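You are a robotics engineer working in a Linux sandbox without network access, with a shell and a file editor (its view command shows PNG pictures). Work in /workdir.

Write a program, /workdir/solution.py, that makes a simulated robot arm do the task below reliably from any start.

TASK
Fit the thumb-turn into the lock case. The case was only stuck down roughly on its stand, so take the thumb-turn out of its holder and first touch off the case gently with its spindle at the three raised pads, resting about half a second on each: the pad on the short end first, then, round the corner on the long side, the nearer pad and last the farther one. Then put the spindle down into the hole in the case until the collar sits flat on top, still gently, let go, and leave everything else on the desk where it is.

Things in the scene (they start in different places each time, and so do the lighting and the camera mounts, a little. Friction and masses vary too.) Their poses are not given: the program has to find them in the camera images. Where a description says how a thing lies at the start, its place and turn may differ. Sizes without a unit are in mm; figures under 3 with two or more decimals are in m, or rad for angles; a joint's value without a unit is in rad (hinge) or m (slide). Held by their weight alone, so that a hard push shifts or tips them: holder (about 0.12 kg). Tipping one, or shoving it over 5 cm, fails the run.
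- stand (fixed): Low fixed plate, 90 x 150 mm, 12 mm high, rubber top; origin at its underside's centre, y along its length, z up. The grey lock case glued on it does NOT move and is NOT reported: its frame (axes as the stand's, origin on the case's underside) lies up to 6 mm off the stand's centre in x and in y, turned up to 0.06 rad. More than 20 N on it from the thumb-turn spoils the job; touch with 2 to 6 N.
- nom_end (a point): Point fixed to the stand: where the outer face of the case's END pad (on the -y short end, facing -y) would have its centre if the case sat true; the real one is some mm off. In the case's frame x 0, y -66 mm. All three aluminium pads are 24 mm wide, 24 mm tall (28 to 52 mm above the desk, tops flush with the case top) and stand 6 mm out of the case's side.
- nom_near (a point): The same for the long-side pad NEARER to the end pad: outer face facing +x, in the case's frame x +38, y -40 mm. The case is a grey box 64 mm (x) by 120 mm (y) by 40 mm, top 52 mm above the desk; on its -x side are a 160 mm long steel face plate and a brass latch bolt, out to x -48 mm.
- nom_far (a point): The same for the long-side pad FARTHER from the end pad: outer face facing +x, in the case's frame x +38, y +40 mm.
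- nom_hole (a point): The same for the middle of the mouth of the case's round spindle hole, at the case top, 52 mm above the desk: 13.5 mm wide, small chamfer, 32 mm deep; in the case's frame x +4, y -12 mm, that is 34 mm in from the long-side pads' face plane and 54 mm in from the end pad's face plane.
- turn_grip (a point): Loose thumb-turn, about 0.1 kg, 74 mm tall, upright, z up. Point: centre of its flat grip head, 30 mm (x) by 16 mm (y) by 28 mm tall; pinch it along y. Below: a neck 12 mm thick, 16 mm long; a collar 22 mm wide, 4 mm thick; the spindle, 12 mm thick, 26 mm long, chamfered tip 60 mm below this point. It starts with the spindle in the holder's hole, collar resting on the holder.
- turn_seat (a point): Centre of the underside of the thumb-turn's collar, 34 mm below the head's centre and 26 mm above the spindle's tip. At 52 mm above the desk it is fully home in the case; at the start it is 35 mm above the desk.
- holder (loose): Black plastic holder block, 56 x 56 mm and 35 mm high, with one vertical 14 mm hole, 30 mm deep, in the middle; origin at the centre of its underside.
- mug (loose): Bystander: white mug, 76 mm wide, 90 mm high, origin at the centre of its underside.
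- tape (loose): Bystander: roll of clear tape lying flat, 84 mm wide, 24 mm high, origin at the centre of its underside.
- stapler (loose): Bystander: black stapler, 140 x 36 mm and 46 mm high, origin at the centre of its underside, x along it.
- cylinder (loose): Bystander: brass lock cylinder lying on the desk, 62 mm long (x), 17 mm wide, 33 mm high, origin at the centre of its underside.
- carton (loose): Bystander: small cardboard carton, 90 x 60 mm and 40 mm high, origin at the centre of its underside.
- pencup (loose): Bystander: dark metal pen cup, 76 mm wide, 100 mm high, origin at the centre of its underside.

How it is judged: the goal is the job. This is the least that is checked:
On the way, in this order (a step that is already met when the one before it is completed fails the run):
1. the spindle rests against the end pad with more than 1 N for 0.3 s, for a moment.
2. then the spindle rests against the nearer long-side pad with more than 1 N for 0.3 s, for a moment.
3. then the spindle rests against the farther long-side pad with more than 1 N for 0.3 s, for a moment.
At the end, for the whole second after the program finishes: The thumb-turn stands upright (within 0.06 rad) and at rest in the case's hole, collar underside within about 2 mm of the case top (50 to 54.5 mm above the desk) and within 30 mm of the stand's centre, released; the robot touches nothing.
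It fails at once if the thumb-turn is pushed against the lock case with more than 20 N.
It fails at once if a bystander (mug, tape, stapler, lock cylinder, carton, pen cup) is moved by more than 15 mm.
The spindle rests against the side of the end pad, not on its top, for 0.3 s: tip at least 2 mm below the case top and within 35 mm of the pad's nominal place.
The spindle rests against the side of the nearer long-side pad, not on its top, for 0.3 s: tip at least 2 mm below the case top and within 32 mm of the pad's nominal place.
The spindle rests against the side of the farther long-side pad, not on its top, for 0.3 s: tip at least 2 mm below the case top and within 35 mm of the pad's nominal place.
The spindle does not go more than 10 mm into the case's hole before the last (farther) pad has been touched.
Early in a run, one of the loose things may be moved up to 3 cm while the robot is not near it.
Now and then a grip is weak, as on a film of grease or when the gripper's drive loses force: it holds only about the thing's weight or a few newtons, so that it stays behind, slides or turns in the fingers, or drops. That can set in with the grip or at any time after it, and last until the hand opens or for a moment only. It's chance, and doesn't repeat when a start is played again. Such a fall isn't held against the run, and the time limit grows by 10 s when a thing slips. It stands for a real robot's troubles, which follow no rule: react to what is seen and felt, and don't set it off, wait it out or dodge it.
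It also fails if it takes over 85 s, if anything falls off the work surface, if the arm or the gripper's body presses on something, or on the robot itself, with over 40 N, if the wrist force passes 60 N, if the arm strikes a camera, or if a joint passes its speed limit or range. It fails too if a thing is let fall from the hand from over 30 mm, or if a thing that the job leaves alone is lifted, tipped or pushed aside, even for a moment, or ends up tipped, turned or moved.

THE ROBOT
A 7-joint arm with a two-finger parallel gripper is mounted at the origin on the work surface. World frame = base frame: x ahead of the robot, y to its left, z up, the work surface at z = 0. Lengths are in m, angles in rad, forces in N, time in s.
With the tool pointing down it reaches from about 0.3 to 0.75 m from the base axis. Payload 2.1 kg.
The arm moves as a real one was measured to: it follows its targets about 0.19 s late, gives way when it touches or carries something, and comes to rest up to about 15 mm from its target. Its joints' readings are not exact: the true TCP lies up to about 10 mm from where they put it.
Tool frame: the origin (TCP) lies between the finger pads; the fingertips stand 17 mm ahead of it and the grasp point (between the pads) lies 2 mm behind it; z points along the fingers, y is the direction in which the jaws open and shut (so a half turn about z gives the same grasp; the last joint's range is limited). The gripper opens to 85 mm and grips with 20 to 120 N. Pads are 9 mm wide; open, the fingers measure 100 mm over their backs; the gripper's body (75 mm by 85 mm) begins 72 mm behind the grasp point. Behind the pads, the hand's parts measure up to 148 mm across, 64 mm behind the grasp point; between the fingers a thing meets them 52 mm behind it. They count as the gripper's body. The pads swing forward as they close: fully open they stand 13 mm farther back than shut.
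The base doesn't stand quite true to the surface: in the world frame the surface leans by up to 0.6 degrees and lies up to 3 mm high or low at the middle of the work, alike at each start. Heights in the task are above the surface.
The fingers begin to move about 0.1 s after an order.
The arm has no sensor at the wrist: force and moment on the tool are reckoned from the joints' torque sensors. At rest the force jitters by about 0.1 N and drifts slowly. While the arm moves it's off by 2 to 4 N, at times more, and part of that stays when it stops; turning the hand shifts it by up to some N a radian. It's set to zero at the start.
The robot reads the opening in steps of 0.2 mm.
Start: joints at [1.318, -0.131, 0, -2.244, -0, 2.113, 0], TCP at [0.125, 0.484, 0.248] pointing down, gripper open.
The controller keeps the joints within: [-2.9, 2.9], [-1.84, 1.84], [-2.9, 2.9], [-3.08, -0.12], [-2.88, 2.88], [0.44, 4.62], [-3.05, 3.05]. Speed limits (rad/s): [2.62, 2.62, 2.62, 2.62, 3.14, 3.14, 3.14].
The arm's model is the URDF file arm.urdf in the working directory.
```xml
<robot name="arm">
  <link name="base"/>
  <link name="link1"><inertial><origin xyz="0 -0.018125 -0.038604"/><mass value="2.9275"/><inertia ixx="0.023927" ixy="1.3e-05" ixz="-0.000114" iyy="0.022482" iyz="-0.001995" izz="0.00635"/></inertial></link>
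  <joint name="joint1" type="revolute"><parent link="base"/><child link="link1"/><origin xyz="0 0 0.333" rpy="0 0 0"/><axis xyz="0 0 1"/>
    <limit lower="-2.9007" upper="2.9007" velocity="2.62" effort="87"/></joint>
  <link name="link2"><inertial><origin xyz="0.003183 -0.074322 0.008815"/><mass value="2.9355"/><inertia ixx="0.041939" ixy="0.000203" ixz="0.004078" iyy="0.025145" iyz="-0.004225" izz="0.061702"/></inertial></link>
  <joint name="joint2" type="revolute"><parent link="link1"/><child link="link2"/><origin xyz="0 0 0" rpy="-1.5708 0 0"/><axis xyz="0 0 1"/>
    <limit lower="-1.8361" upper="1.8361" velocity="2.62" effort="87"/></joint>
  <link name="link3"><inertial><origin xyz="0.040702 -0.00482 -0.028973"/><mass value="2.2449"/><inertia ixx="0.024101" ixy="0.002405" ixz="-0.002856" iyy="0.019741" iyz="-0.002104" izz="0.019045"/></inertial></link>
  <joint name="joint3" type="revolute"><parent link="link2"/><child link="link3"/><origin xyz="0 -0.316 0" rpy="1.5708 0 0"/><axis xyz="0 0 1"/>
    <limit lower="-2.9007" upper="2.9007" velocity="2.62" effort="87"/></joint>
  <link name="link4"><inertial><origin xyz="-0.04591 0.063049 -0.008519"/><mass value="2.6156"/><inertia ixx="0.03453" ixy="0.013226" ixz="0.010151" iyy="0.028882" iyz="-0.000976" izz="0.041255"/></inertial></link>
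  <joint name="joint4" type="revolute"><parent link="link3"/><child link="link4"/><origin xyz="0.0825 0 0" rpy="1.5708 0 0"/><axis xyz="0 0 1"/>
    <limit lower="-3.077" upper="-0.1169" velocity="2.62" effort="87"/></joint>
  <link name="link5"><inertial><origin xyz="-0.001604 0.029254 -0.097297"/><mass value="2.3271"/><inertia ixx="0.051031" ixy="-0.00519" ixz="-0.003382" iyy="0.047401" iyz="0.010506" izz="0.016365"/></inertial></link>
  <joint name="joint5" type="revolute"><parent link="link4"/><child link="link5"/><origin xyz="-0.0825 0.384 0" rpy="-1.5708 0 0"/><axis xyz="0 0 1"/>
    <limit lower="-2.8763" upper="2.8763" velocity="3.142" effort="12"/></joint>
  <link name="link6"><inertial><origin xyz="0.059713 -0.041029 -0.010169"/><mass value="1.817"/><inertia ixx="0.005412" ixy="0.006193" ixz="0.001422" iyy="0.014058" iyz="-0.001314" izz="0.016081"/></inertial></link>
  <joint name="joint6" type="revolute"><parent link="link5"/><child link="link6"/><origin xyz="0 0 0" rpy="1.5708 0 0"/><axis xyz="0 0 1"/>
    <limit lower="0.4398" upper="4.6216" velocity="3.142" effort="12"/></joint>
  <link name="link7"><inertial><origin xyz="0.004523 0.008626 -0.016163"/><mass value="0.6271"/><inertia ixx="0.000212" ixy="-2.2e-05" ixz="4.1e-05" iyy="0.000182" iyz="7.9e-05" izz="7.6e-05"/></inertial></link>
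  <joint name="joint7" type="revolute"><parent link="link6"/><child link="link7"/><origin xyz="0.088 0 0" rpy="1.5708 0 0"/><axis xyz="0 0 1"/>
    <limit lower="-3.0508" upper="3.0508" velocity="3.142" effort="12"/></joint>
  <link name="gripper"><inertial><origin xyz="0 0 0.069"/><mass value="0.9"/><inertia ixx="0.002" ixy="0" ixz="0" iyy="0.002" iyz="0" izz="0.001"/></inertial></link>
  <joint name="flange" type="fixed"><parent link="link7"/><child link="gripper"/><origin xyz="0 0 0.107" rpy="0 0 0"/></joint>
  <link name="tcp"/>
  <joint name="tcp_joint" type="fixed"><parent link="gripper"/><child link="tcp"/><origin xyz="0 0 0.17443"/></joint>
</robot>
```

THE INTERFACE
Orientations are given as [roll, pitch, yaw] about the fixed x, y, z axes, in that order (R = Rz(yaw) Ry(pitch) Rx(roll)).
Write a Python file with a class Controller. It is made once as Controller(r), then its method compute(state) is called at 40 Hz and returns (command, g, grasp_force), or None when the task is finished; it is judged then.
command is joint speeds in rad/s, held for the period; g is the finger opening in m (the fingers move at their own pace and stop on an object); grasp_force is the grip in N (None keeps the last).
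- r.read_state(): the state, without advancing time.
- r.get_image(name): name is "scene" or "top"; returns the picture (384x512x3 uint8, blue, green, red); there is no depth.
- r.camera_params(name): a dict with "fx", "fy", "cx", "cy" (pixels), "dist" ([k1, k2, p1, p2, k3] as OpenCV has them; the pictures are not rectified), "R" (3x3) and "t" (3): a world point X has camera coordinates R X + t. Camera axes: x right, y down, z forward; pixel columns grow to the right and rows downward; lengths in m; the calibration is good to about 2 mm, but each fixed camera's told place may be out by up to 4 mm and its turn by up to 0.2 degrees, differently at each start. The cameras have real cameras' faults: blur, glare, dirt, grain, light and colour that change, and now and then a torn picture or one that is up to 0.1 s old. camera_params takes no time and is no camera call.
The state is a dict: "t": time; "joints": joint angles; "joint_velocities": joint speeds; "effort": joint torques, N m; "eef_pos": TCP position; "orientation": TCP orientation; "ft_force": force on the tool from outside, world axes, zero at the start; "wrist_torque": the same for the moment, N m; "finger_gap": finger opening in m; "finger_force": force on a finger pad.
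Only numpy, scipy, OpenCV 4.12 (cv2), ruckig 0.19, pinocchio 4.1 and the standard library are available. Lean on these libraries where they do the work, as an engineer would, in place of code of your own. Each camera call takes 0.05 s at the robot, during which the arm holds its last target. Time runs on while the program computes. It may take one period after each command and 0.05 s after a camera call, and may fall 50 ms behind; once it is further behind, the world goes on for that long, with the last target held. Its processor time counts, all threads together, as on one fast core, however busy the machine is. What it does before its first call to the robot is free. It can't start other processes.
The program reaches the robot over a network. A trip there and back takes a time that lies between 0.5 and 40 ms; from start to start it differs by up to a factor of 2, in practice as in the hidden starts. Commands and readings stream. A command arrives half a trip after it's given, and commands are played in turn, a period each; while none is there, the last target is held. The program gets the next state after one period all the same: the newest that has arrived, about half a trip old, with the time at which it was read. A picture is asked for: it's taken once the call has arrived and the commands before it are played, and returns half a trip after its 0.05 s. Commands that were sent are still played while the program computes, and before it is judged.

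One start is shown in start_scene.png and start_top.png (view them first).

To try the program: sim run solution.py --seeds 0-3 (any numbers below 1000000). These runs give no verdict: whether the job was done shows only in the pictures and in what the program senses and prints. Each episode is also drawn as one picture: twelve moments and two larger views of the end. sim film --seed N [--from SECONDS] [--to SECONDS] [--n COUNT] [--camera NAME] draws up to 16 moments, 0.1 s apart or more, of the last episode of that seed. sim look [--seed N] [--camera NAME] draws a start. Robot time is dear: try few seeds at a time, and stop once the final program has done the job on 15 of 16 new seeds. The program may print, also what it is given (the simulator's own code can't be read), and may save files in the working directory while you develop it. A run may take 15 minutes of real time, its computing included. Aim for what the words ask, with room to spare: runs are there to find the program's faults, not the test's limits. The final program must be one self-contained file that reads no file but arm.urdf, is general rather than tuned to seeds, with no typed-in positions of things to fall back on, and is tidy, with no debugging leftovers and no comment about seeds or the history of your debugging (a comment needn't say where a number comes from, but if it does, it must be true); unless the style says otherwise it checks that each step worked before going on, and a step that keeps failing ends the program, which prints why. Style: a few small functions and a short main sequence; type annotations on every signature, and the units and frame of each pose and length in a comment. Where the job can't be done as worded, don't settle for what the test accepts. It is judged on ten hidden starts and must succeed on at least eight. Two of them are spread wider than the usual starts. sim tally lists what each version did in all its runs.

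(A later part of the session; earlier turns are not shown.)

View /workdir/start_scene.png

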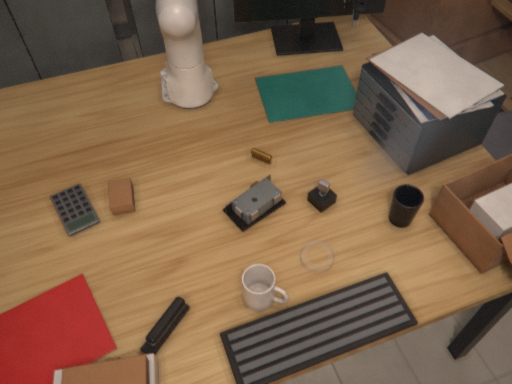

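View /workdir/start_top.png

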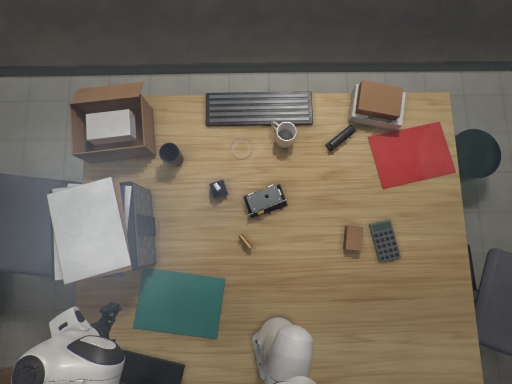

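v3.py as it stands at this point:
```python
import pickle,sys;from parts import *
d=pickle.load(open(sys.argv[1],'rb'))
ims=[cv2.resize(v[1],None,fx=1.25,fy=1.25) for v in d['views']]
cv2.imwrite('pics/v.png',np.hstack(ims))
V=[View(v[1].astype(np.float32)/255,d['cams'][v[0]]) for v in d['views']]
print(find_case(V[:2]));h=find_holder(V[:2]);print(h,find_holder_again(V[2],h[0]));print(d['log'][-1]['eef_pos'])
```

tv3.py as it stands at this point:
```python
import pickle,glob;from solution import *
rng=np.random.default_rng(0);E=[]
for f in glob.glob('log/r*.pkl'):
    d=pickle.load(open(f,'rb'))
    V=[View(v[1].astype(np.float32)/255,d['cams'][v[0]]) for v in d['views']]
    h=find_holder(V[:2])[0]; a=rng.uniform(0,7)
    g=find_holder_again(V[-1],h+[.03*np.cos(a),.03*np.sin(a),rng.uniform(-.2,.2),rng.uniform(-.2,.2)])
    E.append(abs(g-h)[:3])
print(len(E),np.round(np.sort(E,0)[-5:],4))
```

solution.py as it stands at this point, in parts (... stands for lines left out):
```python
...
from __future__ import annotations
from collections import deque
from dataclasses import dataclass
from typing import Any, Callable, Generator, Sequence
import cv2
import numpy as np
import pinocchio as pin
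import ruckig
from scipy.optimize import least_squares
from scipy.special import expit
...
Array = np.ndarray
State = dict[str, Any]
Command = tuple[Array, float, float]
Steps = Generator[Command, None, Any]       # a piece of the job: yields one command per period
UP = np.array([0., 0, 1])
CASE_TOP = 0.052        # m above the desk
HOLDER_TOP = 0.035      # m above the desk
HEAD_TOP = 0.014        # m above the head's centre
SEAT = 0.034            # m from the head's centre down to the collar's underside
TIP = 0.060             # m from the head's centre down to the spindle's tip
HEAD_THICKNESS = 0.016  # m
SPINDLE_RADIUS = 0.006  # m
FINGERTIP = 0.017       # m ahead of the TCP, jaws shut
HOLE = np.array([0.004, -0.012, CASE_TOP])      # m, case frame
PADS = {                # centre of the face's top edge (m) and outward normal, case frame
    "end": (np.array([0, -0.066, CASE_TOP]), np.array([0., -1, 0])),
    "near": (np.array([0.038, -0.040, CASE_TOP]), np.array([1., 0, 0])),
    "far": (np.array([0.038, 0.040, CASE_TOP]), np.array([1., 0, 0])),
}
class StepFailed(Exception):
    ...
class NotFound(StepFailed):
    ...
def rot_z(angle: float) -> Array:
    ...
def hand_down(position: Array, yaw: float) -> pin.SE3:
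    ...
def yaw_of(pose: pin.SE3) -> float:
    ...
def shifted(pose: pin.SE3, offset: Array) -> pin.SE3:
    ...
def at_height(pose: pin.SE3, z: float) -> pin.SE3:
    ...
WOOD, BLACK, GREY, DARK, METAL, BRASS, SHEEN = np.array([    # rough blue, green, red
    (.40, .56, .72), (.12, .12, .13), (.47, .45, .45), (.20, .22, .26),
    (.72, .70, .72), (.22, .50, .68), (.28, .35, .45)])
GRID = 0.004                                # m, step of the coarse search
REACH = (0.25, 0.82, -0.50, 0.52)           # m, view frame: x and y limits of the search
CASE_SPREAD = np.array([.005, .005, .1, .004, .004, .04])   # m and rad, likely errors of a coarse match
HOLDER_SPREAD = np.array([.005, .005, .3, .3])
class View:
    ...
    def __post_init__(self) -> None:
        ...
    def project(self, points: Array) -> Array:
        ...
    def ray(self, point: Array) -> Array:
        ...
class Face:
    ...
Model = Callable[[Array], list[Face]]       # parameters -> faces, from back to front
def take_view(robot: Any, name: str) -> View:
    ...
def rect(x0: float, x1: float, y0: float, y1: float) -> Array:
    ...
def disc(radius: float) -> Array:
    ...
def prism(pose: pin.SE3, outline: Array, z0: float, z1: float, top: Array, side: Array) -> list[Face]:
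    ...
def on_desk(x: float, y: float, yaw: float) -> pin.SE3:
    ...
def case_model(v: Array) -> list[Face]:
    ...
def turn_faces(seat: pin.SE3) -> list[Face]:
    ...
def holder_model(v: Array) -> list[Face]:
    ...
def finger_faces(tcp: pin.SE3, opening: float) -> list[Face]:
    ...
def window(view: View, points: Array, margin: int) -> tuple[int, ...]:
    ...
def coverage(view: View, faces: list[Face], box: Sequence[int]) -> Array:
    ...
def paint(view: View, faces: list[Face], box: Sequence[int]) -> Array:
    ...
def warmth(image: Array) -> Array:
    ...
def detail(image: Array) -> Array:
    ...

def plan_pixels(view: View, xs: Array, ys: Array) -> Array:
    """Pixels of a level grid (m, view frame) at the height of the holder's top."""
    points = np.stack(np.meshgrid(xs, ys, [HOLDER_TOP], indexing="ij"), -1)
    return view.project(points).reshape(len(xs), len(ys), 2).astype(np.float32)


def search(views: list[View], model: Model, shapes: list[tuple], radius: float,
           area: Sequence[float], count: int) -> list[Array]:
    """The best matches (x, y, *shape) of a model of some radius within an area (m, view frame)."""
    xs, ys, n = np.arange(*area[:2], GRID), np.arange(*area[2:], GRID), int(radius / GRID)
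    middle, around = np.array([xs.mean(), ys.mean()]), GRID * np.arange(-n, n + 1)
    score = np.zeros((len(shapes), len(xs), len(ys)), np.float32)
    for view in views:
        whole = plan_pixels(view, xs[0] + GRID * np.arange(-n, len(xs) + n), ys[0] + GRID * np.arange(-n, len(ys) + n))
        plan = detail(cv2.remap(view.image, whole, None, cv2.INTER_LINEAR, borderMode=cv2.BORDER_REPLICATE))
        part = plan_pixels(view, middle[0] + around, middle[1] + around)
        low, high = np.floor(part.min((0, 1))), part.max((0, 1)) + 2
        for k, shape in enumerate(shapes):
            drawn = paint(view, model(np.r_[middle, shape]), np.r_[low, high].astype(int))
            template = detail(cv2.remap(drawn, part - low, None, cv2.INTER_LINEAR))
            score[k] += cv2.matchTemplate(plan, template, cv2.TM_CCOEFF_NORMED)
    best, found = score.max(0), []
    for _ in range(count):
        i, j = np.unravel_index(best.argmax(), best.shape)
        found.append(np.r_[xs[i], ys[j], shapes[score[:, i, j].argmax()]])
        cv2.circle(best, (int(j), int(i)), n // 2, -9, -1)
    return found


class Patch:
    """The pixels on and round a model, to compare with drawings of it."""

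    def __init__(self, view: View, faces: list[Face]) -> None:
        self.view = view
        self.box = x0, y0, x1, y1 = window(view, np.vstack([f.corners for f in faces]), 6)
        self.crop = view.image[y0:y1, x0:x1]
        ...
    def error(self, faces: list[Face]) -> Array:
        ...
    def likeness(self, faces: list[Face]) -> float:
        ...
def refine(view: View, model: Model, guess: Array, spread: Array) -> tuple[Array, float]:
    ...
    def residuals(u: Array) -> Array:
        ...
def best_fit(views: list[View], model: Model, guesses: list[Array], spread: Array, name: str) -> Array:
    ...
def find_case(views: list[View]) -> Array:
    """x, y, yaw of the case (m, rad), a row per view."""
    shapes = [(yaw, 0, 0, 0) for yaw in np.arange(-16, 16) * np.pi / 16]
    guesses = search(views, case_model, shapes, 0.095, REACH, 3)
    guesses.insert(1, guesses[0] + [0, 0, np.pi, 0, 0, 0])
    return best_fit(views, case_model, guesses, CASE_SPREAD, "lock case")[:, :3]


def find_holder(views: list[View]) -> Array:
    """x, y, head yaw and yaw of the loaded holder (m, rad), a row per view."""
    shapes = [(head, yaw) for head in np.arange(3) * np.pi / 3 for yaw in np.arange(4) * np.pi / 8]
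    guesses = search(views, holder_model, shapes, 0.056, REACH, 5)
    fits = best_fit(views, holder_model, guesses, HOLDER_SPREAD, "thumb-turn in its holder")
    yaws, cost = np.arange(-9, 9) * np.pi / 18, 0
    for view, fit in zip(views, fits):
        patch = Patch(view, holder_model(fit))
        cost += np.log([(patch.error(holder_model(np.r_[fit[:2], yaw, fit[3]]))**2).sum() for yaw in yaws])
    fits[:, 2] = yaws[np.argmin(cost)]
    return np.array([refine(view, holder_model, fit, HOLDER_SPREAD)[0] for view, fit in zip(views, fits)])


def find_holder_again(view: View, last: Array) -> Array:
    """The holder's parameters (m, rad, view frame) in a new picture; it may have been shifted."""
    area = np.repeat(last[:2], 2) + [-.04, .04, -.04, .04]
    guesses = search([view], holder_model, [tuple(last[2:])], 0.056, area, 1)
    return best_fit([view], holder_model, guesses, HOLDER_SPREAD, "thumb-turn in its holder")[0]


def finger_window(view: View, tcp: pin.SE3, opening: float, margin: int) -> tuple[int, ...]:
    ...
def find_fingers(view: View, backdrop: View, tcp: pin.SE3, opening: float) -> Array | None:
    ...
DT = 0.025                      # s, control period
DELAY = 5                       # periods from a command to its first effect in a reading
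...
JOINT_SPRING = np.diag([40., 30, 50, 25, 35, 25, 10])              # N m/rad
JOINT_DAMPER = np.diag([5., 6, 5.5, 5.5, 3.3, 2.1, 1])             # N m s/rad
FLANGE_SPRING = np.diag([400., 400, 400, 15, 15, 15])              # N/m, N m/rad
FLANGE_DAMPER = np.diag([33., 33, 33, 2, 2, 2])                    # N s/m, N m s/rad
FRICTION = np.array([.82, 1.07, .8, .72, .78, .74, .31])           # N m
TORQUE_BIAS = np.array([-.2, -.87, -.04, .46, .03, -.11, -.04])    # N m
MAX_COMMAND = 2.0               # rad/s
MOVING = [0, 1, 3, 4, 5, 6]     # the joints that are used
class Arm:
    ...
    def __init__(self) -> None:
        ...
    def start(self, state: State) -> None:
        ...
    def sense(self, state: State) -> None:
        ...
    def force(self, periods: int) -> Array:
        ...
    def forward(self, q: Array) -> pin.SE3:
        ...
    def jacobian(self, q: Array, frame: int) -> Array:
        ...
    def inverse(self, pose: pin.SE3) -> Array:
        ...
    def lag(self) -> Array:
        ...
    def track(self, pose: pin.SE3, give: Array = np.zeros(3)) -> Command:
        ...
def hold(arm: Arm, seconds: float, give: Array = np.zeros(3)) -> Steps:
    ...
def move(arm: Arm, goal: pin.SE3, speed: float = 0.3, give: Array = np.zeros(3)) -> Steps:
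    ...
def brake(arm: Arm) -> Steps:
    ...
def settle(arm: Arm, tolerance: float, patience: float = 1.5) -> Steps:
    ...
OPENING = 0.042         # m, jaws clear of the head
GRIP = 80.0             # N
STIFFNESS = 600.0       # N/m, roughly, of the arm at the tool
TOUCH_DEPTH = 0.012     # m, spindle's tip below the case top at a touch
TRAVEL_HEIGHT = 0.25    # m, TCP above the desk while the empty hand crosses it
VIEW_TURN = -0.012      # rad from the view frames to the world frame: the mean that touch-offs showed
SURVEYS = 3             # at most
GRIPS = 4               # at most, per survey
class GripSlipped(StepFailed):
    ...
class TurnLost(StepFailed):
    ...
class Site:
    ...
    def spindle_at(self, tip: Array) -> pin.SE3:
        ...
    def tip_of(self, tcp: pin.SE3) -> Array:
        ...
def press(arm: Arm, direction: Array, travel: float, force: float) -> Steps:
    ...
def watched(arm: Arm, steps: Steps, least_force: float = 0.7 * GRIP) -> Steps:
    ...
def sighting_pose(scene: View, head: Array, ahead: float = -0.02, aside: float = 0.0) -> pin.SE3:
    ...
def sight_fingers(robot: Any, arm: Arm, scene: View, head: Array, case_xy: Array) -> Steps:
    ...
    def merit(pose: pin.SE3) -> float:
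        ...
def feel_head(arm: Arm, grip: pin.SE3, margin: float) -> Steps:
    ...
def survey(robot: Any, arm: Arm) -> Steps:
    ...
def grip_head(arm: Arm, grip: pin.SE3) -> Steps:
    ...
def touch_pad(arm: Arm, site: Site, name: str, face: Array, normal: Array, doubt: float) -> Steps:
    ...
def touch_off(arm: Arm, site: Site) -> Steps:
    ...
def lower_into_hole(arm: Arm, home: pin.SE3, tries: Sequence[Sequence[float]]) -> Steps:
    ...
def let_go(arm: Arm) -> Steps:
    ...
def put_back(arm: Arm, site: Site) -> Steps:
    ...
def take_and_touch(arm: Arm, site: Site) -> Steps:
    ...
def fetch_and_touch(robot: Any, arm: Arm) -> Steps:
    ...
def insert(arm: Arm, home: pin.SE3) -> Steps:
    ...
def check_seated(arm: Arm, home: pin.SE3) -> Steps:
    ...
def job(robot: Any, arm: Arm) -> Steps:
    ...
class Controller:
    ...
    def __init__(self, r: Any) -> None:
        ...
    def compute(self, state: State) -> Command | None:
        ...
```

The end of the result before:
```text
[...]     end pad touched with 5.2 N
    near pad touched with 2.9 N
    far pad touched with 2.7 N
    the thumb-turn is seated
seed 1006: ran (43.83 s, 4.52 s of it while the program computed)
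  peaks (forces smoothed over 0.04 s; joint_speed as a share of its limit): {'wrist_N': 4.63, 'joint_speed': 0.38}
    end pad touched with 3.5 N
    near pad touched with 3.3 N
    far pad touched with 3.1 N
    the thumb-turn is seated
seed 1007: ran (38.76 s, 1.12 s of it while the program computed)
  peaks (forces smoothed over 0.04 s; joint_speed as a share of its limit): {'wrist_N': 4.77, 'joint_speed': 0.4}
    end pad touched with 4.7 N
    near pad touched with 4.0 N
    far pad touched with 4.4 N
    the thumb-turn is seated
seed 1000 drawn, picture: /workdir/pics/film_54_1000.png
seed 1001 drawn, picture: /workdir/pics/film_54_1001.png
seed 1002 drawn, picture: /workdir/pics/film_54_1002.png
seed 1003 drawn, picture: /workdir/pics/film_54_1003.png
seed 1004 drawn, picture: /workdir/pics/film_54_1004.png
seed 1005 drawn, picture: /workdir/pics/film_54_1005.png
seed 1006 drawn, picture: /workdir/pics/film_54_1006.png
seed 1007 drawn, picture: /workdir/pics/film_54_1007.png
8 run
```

```bash
cd /workdir; sim run solution.py --seeds 1008-1015 | grep -v -e printed -e drawn; python - <<'E'
import cv2,glob,numpy as np
fs=sorted(glob.glob('pics/film_*_10??.png'),key=lambda f:f[-8:]);ims=[]
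for f in fs:
    im=cv2.imread(f); a=cv2.resize(im[0:225,0:300],(600,450))[130:400,100:560]; b=im[675:,600:][130:400,100:560]
    x=np.hstack([a,b]).copy();cv2.putText(x,f[-8:-4],(5,20),0,.7,(0,255,0),2);ims.append(x)
for k in (0,1): cv2.imwrite(f'pics/end{k}.png',np.vstack([np.hstack(ims[8*k+i:8*k+i+2]) for i in range(0,8,2)]))
E
```

View /workdir/pics/end0.png

View /workdir/pics/end1.png

```text
seed 1008: ran (40.47 s, 1.21 s of it while the program computed)
  peaks (forces smoothed over 0.04 s; joint_speed as a share of its limit): {'wrist_N': 4.81, 'joint_speed': 0.38}
    end pad touched with 2.4 N
    near pad touched with 2.6 N
    far pad touched with 2.7 N
    the thumb-turn is seated
seed 1009: ran (43.09 s, 1.23 s of it while the program computed)
  peaks (forces smoothed over 0.04 s; joint_speed as a share of its limit): {'wrist_N': 4.92, 'joint_speed': 0.4}
    the grip fell to 5 N: putting the thumb-turn back to grip it afresh
    end pad touched with 3.7 N
    near pad touched with 2.8 N
    far pad touched with 2.8 N
    the thumb-turn is seated
seed 1010: ran (40.46 s, 2.42 s of it while the program computed)
  peaks (forces smoothed over 0.04 s; joint_speed as a share of its limit): {'wrist_N': 4.23, 'joint_speed': 0.34}
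    end pad touched with 4.1 N
    near pad touched with 3.0 N
    far pad touched with 5.4 N
    the thumb-turn is seated
seed 1011: ran (39.18 s, 1.14 s of it while the program computed)
  peaks (forces smoothed over 0.04 s; joint_speed as a share of its limit): {'wrist_N': 4.16, 'joint_speed': 0.52}
    end pad touched with 2.4 N
    near pad touched with 3.0 N
    far pad touched with 2.5 N
    the thumb-turn is seated
seed 1012: ran (38.15 s, 1.09 s of it while the program computed)
  peaks (forces smoothed over 0.04 s; joint_speed as a share of its limit): {'wrist_N': 4.74, 'joint_speed': 0.31}
    end pad touched with 3.3 N
    near pad touched with 3.5 N
    far pad touched with 4.0 N
    the thumb-turn is seated
seed 1013: ran (39.65 s, 2.03 s of it while the program computed)
  peaks (forces smoothed over 0.04 s; joint_speed as a share of its limit): {'wrist_N': 4.44, 'joint_speed': 0.38}
    end pad touched with 4.1 N
    near pad touched with 4.6 N
    far pad touched with 4.2 N
    the thumb-turn is seated
seed 1014: ran (40.32 s, 1.23 s of it while the program computed)
  peaks (forces smoothed over 0.04 s; joint_speed as a share of its limit): {'wrist_N': 4.97, 'joint_speed': 0.4}
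    end pad touched with 2.9 N
    near pad touched with 4.3 N
    far pad touched with 3.4 N
    the thumb-turn is seated
seed 1015: ran (14.42 s, 7.78 s of it while the program computed)
  peaks (forces smoothed over 0.04 s; joint_speed as a share of its limit): {'wrist_N': 0.37, 'joint_speed': 0.01}
    the thumb-turn in its holder is not to be seen (likeness 0.32): looking again
    the thumb-turn in its holder is not to be seen (likeness 0.41): looking again
    the thumb-turn in its holder is not to be seen (likeness 0.32): looking again
    stopped: the thumb-turn could not be taken from its holder
8 run
```

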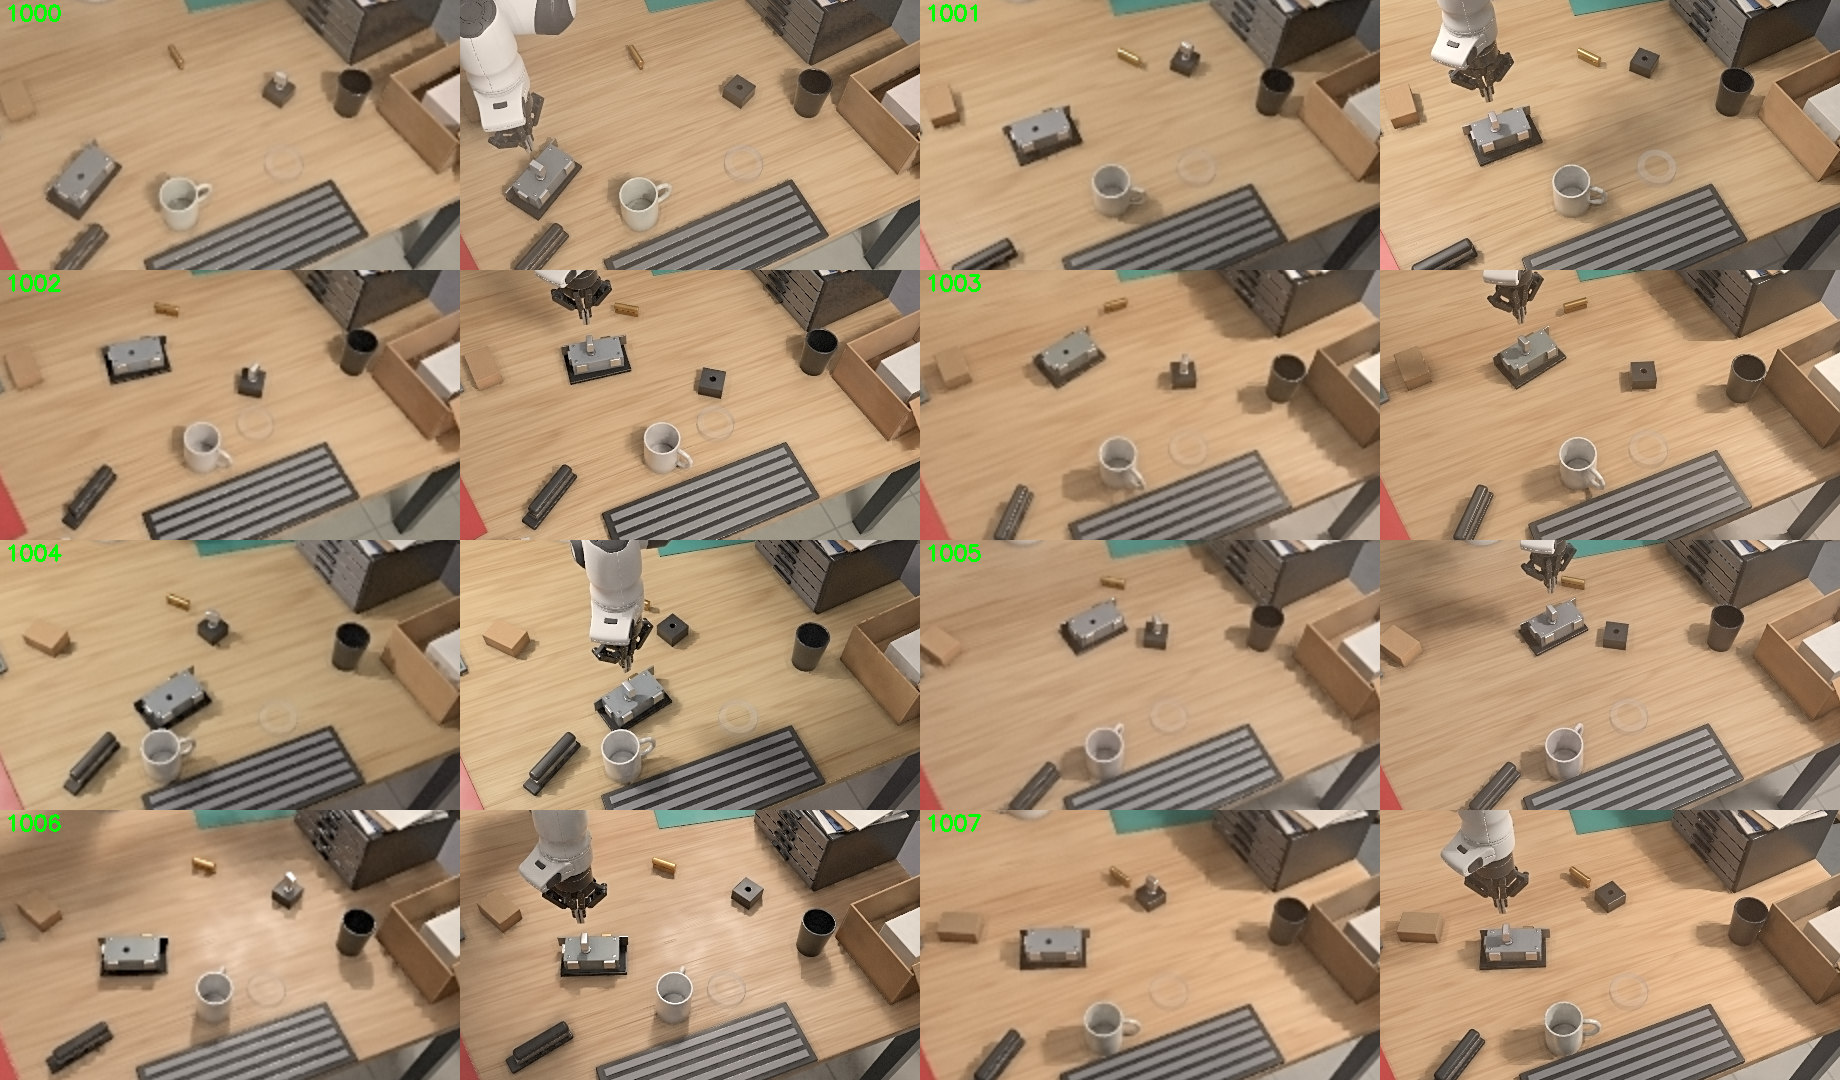

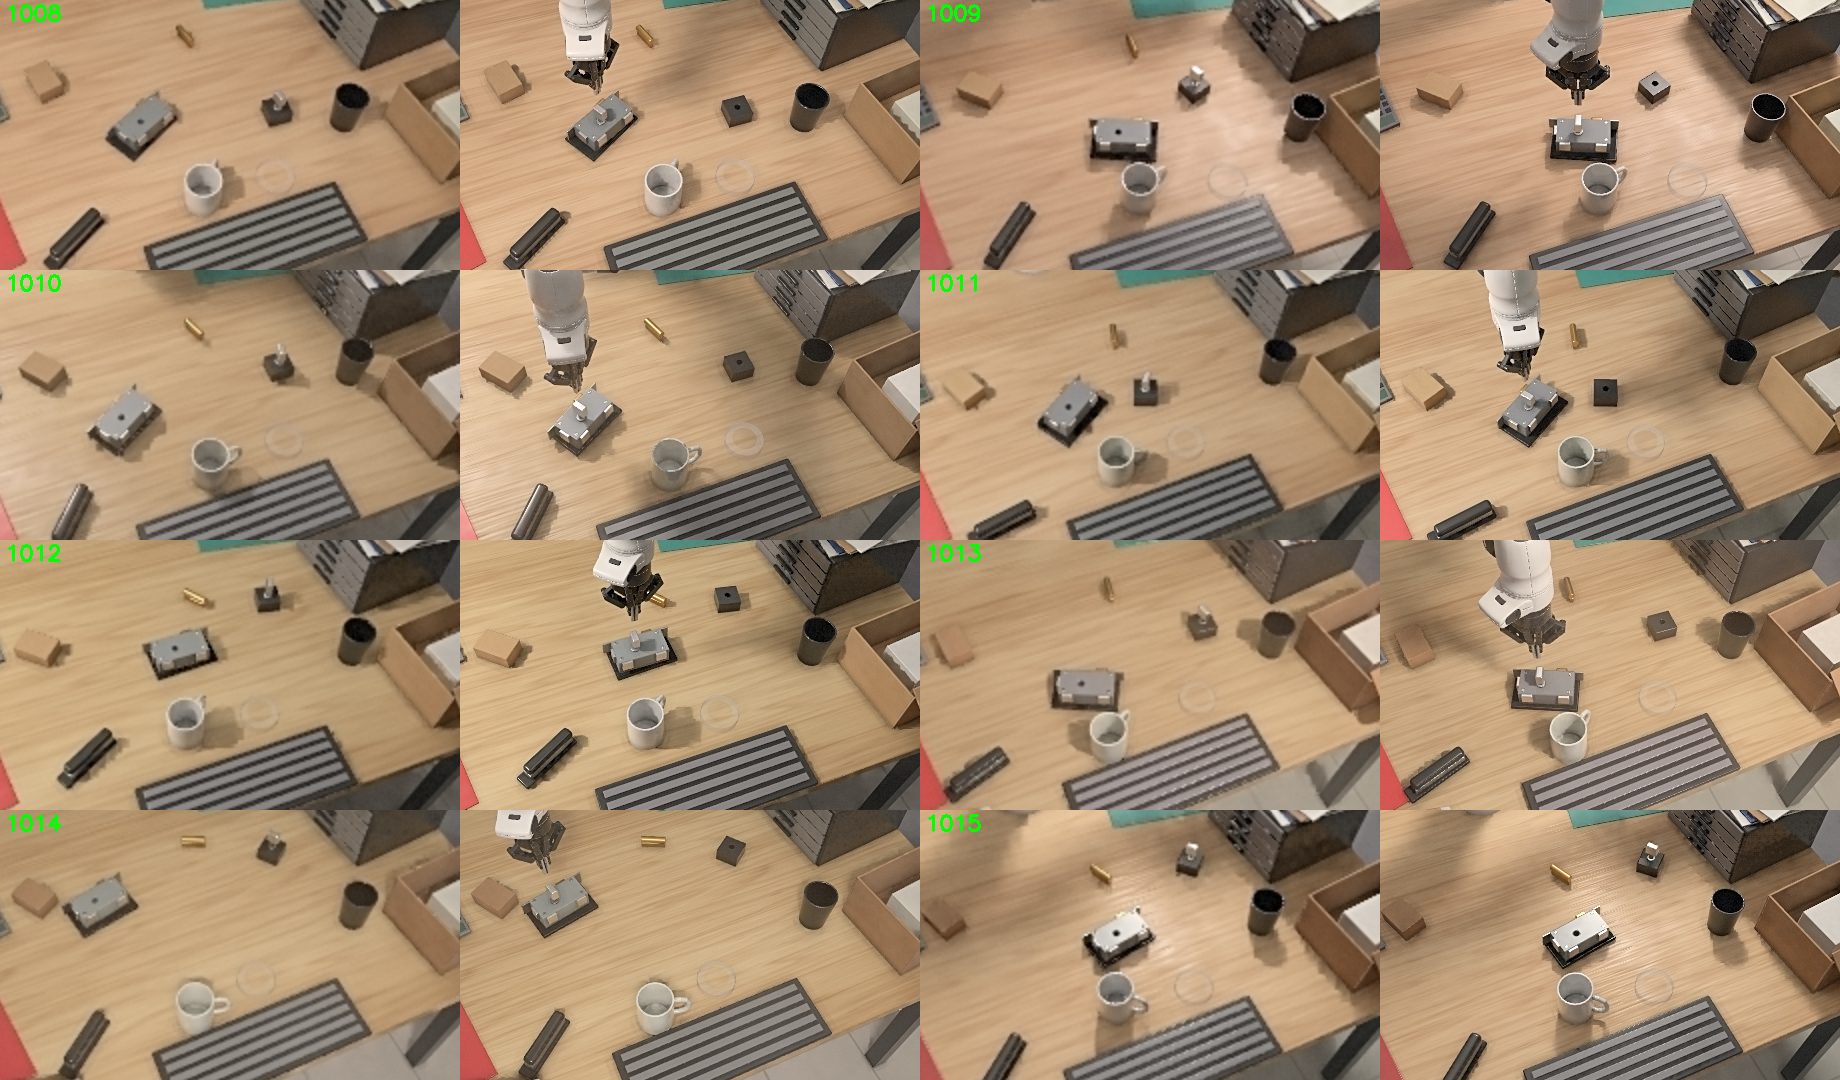

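```bash
cd /workdir; sim look --seed 1015 --camera scene; sim look --seed 1015 --camera top; python - <<'E'
import cv2,glob,os,numpy as np
a,b=[cv2.imread(f) for f in sorted(glob.glob('pics/look_*'),key=os.path.getmtime)[-2:]]
cv2.imwrite('pics/v.png',np.hstack([cv2.resize(a[90:290,200:420],None,fx=4,fy=4,interpolation=cv2.INTER_CUBIC),cv2.resize(b[100:300,110:330],None,fx=4,fy=4,interpolation=cv2.INTER_CUBIC)]))
E
sim tally; grep -n 'note\|snap\|seed\|pickle' solution.py; python - <<'E'
import ast
for n in ast.walk(ast.parse(open('/workdir/solution.py').read())):
    if isinstance(n,ast.FunctionDef) and (n.returns is None or any(a.annotation is None and a.arg!='self' for a in n.args.args)): print('untyped',n.name)
E
```

View /workdir/pics/v.png

```text
picture: /workdir/pics/look_2.png
picture: /workdir/pics/look_3.png
version 1, grab.py: 16 runs, on seeds 0-15; peak wrist force 0 N, highest fall 0 mm, largest shift of a thing to be left alone 0 mm
version 2, e1.py: 1 runs, on seeds 1; peak wrist force 1 N, highest fall 0 mm, largest shift of a thing to be left alone 0 mm
version 3, dev.py: 1 runs, on seeds 1; peak wrist force 4 N, highest fall 0 mm, largest shift of a thing to be left alone 0 mm
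version 4, dev.py: 8 runs, on seeds 5-12; peak wrist force 6 N, highest fall 2 mm, largest shift of a thing to be left alone 1 mm
version 5, dev.py: 6 runs, on seeds 6,20-24; peak wrist force 5 N, highest fall 0 mm, largest shift of a thing to be left alone 1 mm
version 6, dev.py: 10 runs, on seeds 23,25-33; peak wrist force 5 N, highest fall 0 mm, largest shift of a thing to be left alone 4 mm
version 7, inj_pad.py: 1 runs, on seeds 34; peak wrist force 5 N, highest fall 0 mm, largest shift of a thing to be left alone 0 mm
version 8, inj_carry.py: 1 runs, on seeds 35; peak wrist force 5 N, highest fall 0 mm, largest shift of a thing to be left alone 0 mm
version 9, inj_lost.py: 1 runs, on seeds 36; peak wrist force 5 N, highest fall 9 mm, largest shift of a thing to be left alone 0 mm
version 10, inj_miss.py: 1 runs, on seeds 37; peak wrist force 5 N, highest fall 0 mm, largest shift of a thing to be left alone 0 mm
version 11, solution.py as it stands: 16 runs, on seeds 1000-1015; peak wrist force 6 N, highest fall 0 mm, largest shift of a thing to be left alone 4 mm
```

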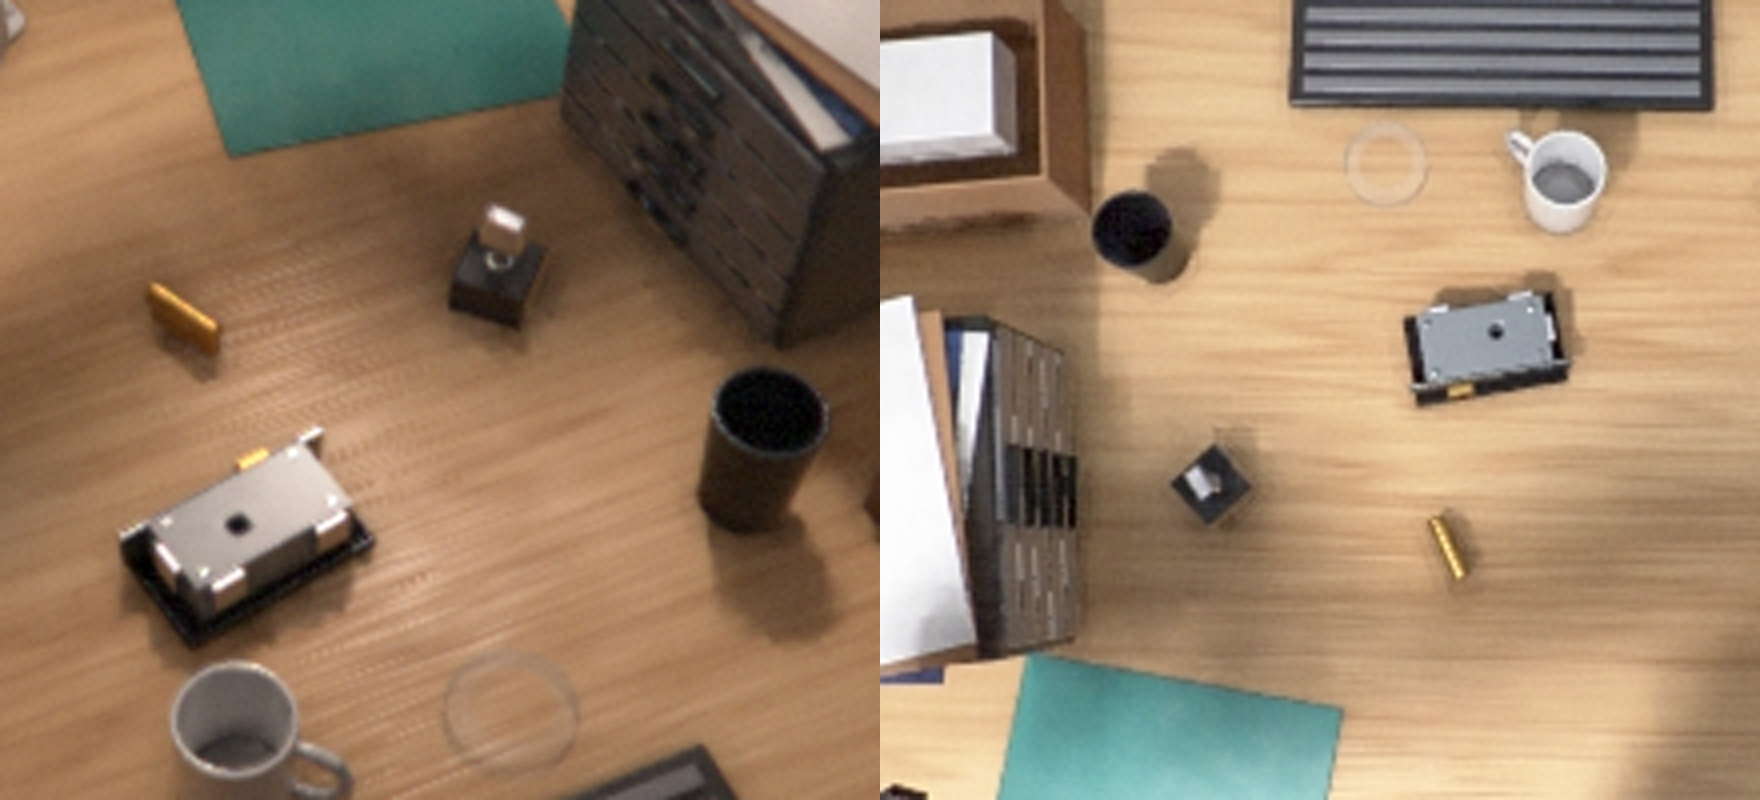

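```bash
cd /workdir; cp solution.py sol_v11.py; python - <<'E'
def sub(s,a,b):
    assert s.count(a)==1,(a,s.count(a)); return s.replace(a,b)
s=open('solution.py').read()
i=s.index('def search(');j=s.index('class Patch')
s=s[:i]+'''def match_scores(view: View, model: Model, shapes: list[tuple], n: int, xs: Array, ys: Array) -> Array:
    """How well each shape of a model, n grid steps in radius, matches on a small grid (m, view frame)."""
    whole = plan_pixels(view, xs[0] + GRID * np.arange(-n, len(xs) + n), ys[0] + GRID * np.arange(-n, len(ys) + n))
    plan = detail(cv2.remap(view.image, whole, None, cv2.INTER_LINEAR, borderMode=cv2.BORDER_REPLICATE))
    middle, around = np.array([xs.mean(), ys.mean()]), GRID * np.arange(-n, n + 1)
    part = plan_pixels(view, middle[0] + around, middle[1] + around)
    low, high = np.floor(part.min((0, 1))), part.max((0, 1)) + 2
    scores = []
    for shape in shapes:
        drawn = paint(view, model(np.r_[middle, shape]), np.r_[low, high].astype(int))
        template = detail(cv2.remap(drawn, part - low, None, cv2.INTER_LINEAR))
        scores.append(cv2.matchTemplate(plan, template, cv2.TM_CCOEFF_NORMED))
    return np.array(scores)


def search(views: list[View], model: Model, shapes: list[tuple], radius: float,
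           area: Sequence[float], tiles: tuple[int, int], count: int) -> list[Array]:
    """The best matches (x, y, *shape) of a model of some radius within an area (m, view frame).

    The model is drawn anew for each tile of the area, as the cameras see it from another side there.
    """
    xs, ys, n = np.arange(*area[:2], GRID), np.arange(*area[2:], GRID), int(radius / GRID)
    score = sum(np.block([[match_scores(view, model, shapes, n, x, y) for y in np.array_split(ys, tiles[1])]
                          for x in np.array_split(xs, tiles[0])]) for view in views)
    best, found = score.max(0), []
    for _ in range(count):
        i, j = np.unravel_index(best.argmax(), best.shape)
        found.append(np.r_[xs[i], ys[j], shapes[score[:, i, j].argmax()]])
        cv2.circle(best, (int(j), int(i)), n // 2, -9, -1)
    return found


'''+s[j:]
s=sub(s,"0.095, REACH, 3)","0.095, REACH, (1, 3), 3)");s=sub(s,"0.056, REACH, 5)","0.056, REACH, (2, 5), 5)");s=sub(s,"0.056, area, 1)","0.056, area, (1, 1), 1)")
open('sol_new.py','w').write(s)
E
cat > tv4.py <<'E'
import pickle,glob,time;from sol_new import *
from multiprocessing import Pool
np.set_printoptions(precision=2,suppress=True,linewidth=200)
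def margin(V,model,shapes,r,tiles,truth):
    xs,ys,n=np.arange(*REACH[:2],GRID),np.arange(*REACH[2:],GRID),int(r/GRID)
    b=sum(np.block([[match_scores(v,model,shapes,n,x,y) for y in np.array_split(ys,tiles[1])] for x in np.array_split(xs,tiles[0])]) for v in V).max(0)/2
    D=np.hypot(xs[:,None]-truth[0],ys-truth[1]); return b[D<.01].max()-b[D>.03].max()
def one(f):
    d=pickle.load(open(f,'rb'))
    V=[View(v[1].astype(np.float32)/255,d['cams'][v[0]]) for v in d['views'][:2]] if 'views' in d else [View((np.median(d[n][:3],0)/255).astype(np.float32),d[n+'_p']) for n in('scene','top')]
    t=time.process_time();h=find_holder(V);c=find_case(V);t=time.process_time()-t
    hs=[(a,b) for a in np.arange(3)*np.pi/3 for b in np.arange(4)*np.pi/8];cs=[(y,0,0,0) for y in np.arange(-16,16)*np.pi/16]
    return [*h[0,:2],h[0,2]-h[1,2],*(margin(V,holder_model,hs,.056,T,h.mean(0)) for T in((1,1),(2,5))),*c[0],*(margin(V,case_model,cs,.095,T,c.mean(0)) for T in((1,1),(1,3))),t]
R=np.array(Pool(4).map(one,glob.glob('log/r*.pkl')+[f'data/g0{k:02d}.pkl' for k in(0,2,3,4,13,14,15)]));print('hx hy dyaw old new | cx cy cyaw old new | cpu');print(R[R[:,1].argsort()])
E
OMP_NUM_THREADS=1 python tv4.py
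cat > tv5.py <<'E'
import pickle,glob;from sol_new import *
def empty(v): return prism(on_desk(*v),rect(-.028,.028,-.028,.028),0,HOLDER_TOP,1.4*BLACK,BLACK)+prism(on_desk(*v),disc(.007),HOLDER_TOP,HOLDER_TOP,BLACK*.3,BLACK)
for f in glob.glob('log/r*.pkl'):
    d=pickle.load(open(f,'rb'))
    if not d['pics'] or d['pics'][-1]['tag']!='done': continue
    V=[View(v[1].astype(np.float32)/255,d['cams'][v[0]]) for v in d['views']];h=find_holder(V[:2])[0]
    e=refine(View(d['pics'][-1]['scene'][0].astype(np.float32)/255,d['cams']['scene']),empty,h[[0,1,3]],np.array([.005,.005,.2]))[0]
    print(f,(rot_z(-h[2])[:2,:2]@(e[:2]-h[:2])*1e3).round(1),round(e[2]-h[3],2))
E
OMP_NUM_THREADS=1 python tv5.py
```

```text
hx hy dyaw old new | cx cy cyaw old new | cpu
[[ 0.59  0.12 -0.04  0.18  0.23  0.61 -0.06 -0.06  0.18  0.19  3.41]
 [ 0.49  0.14 -0.01  0.31  0.31  0.6  -0.11  0.26  0.14  0.17  3.18]
 [ 0.43  0.14  0.08  0.23  0.27  0.42 -0.25  0.01  0.08  0.19  3.1 ]
 [ 0.58  0.15  0.03  0.27  0.28  0.47  0.04 -0.24  0.24  0.25  3.15]
 [ 0.45  0.17 -0.01  0.28  0.31  0.55 -0.05  0.21  0.3   0.31  3.07]
 [ 0.6   0.17  0.01  0.06  0.21  0.63 -0.07  0.42  0.15  0.19  3.18]
 [ 0.46  0.18 -0.03  0.26  0.37  0.62 -0.11 -0.28  0.1   0.1   5.29]
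 [ 0.49  0.18 -0.02  0.28  0.29  0.49 -0.11  0.16  0.28  0.29  3.3 ]
 [ 0.47  0.19  0.04  0.34  0.33  0.54  0.03  0.44  0.22  0.2   5.23]
 [ 0.48  0.19 -0.03  0.22  0.24  0.63 -0.04  0.62  0.28  0.29  3.25]
 [ 0.44  0.19 -0.01  0.38  0.36  0.57 -0.14  0.4   0.23  0.22  3.17]
 [ 0.62  0.19 -0.12  0.24  0.27  0.6   0.03  0.13  0.17  0.15  3.21]
 [ 0.65  0.21 -0.06  0.13  0.32  0.45  0.    0.03  0.23  0.25  3.16]
 [ 0.6   0.22  0.03  0.17  0.37  0.63 -0.01 -0.05  0.25  0.3   3.11]
 [ 0.51  0.23  0.08  0.18  0.31  0.43 -0.02  0.31  0.32  0.35  3.25]
 [ 0.41  0.24  0.02  0.28  0.37  0.61 -0.02  0.39  0.29  0.33  3.18]
 [ 0.41  0.24 -0.05  0.13  0.26  0.45  0.01 -0.46  0.19  0.22  3.17]
 [ 0.41  0.24 -0.05  0.13  0.26  0.45  0.01 -0.46  0.19  0.22  3.09]
 [ 0.36  0.24 -0.1   0.24  0.4   0.58  0.09  0.19  0.24  0.24  3.15]
 [ 0.57  0.26 -0.01  0.03  0.16  0.61 -0.09 -0.08  0.14  0.16  4.09]
 [ 0.62  0.26 -0.05  0.15  0.29  0.54 -0.02 -0.18  0.27  0.26  3.36]
 [ 0.53  0.26 -0.02  0.03  0.22  0.65 -0.12 -0.08  0.08  0.09  4.04]
 [ 0.6   0.27 -0.02  0.05  0.26  0.41 -0.1  -0.04  0.33  0.32  3.21]
 [ 0.63  0.28 -0.03  0.2   0.32  0.58  0.03  0.01  0.21  0.25  3.01]
 [ 0.51  0.28  0.03  0.07  0.21  0.57 -0.1  -0.06  0.21  0.23  4.15]
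 [ 0.41  0.28  0.06  0.29  0.38  0.48  0.03  0.56  0.27  0.23  3.13]
 [ 0.63  0.29 -0.03  0.21  0.39  0.55  0.02 -0.14  0.2   0.21  3.27]
 [ 0.6   0.29 -0.08 -0.    0.15  0.48 -0.04  0.66  0.23  0.24  3.22]
 [ 0.49  0.29 -0.1   0.18  0.27  0.64 -0.16 -0.06  0.07  0.18  3.1 ]
 [ 0.6   0.32 -0.07  0.13  0.26  0.54  0.1  -0.34  0.16  0.15  3.17]
 [ 0.47  0.34 -0.1   0.03  0.19  0.5  -0.17 -0.35 -0.04  0.04  4.96]
 [ 0.63  0.35  0.01  0.03  0.26  0.54 -0.05 -0.36  0.23  0.26  3.12]
 [ 0.61  0.35 -0.08  0.07  0.27  0.61  0.11 -0.1   0.24  0.23  3.24]
 [ 0.57  0.38 -0.05  0.06  0.3   0.61 -0.07 -0.1   0.16  0.17  3.2 ]]
log/r31781.pkl [-0.   0.1] -0.0
log/r73327.pkl [-0.8 -0.3] 0.02
log/r78603.pkl [-0.2 -0.3] 0.0
log/r47365.pkl [0.1 0.3] -0.0
log/r87362.pkl [-0.5 -0.6] -0.0
log/r35027.pkl [ 0.3 -2.8] 0.01
log/r60203.pkl [ 7.  -7.3] 0.23
log/r58197.pkl [ 0.4 -0.1] -0.02
log/r71771.pkl [ 0.2 -0.3] -0.02
log/r44051.pkl [ 0.1 -0.4] 0.01
log/r48763.pkl [ 0.1 -3.2] -0.0
log/r61411.pkl [-0.1 -0.6] 0.02
log/r42829.pkl [-0.9 -1.1] -0.0
log/r71290.pkl [-0.  -0.8] 0.02
log/r90419.pkl [-0.3 -2. ] 0.01
log/r71158.pkl [-0.5 -0.3] 0.01
log/r71385.pkl [ 0.  -0.7] -0.01
log/r75197.pkl [-0.1 -0.1] 0.01
log/r56781.pkl [-0.  -1.2] 0.01
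```

```bash
cd /workdir; sed 's/REACH, (1, 3), 3)/REACH, (1, 3), 4)/' sol_new.py > solution.py; sim run solution.py --seeds 1015,2000-2007 | grep -v -e printed -e drawn
```

```text
seed 1015: ran (44.86 s, 5.34 s of it while the program computed)
  peaks (forces smoothed over 0.04 s; joint_speed as a share of its limit): {'wrist_N': 4.78, 'joint_speed': 0.4}
    end pad touched with 3.7 N
    near pad touched with 3.1 N
    far pad touched with 4.7 N
    the thumb-turn is seated
seed 2000: ran (36.38 s, 7.96 s of it while the program computed)
  peaks (forces smoothed over 0.04 s; joint_speed as a share of its limit): {'wrist_N': 0.98, 'joint_speed': 0.32}
    the thumb-turn in its holder is not to be seen (likeness 0.43): looking again
    the thumb-turn in its holder is not to be seen (likeness 0.43): looking again
    the thumb-turn in its holder is not to be seen (likeness 0.44): looking again
    stopped: the thumb-turn could not be taken from its holder
seed 2001: ran (42.13 s, 2.52 s of it while the program computed)
  peaks (forces smoothed over 0.04 s; joint_speed as a share of its limit): {'wrist_N': 4.67, 'joint_speed': 0.31}
    end pad touched with 3.1 N
    near pad touched with 3.9 N
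    far pad touched with 3.4 N
    the thumb-turn is seated
seed 2002: ran (39.01 s, 1.82 s of it while the program computed)
  peaks (forces smoothed over 0.04 s; joint_speed as a share of its limit): {'wrist_N': 5.33, 'joint_speed': 0.31}
    end pad touched with 4.8 N
    near pad touched with 3.4 N
    far pad touched with 3.9 N
    the thumb-turn is seated
seed 2003: ran (41.72 s, 2.2 s of it while the program computed)
  peaks (forces smoothed over 0.04 s; joint_speed as a share of its limit): {'wrist_N': 4.62, 'joint_speed': 0.29}
    end pad touched with 2.7 N
    near pad touched with 3.3 N
    far pad touched with 4.2 N
    the thumb-turn is seated
seed 2004: ran (41.81 s, 2.44 s of it while the program computed)
  peaks (forces smoothed over 0.04 s; joint_speed as a share of its limit): {'wrist_N': 5.03, 'joint_speed': 0.39}
    end pad touched with 4.8 N
    near pad touched with 3.5 N
    far pad touched with 2.9 N
    the thumb-turn is seated
seed 2005: ran (39.83 s, 1.86 s of it while the program computed)
  peaks (forces smoothed over 0.04 s; joint_speed as a share of its limit): {'wrist_N': 4.64, 'joint_speed': 0.42}
    end pad touched with 4.4 N
    near pad touched with 3.5 N
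    far pad touched with 3.0 N
    the thumb-turn is seated
seed 2006: ran (40.78 s, 1.92 s of it while the program computed)
  peaks (forces smoothed over 0.04 s; joint_speed as a share of its limit): {'wrist_N': 4.85, 'joint_speed': 0.34}
    end pad touched with 3.0 N
    near pad touched with 3.1 N
    far pad touched with 3.6 N
    the thumb-turn is seated
seed 2007: ran (39.23 s, 1.83 s of it while the program computed)
  peaks (forces smoothed over 0.04 s; joint_speed as a share of its limit): {'wrist_N': 4.74, 'joint_speed': 0.29}
    end pad touched with 4.1 N
    near pad touched with 3.1 N
    far pad touched with 3.9 N
    the thumb-turn is seated
9 run
```

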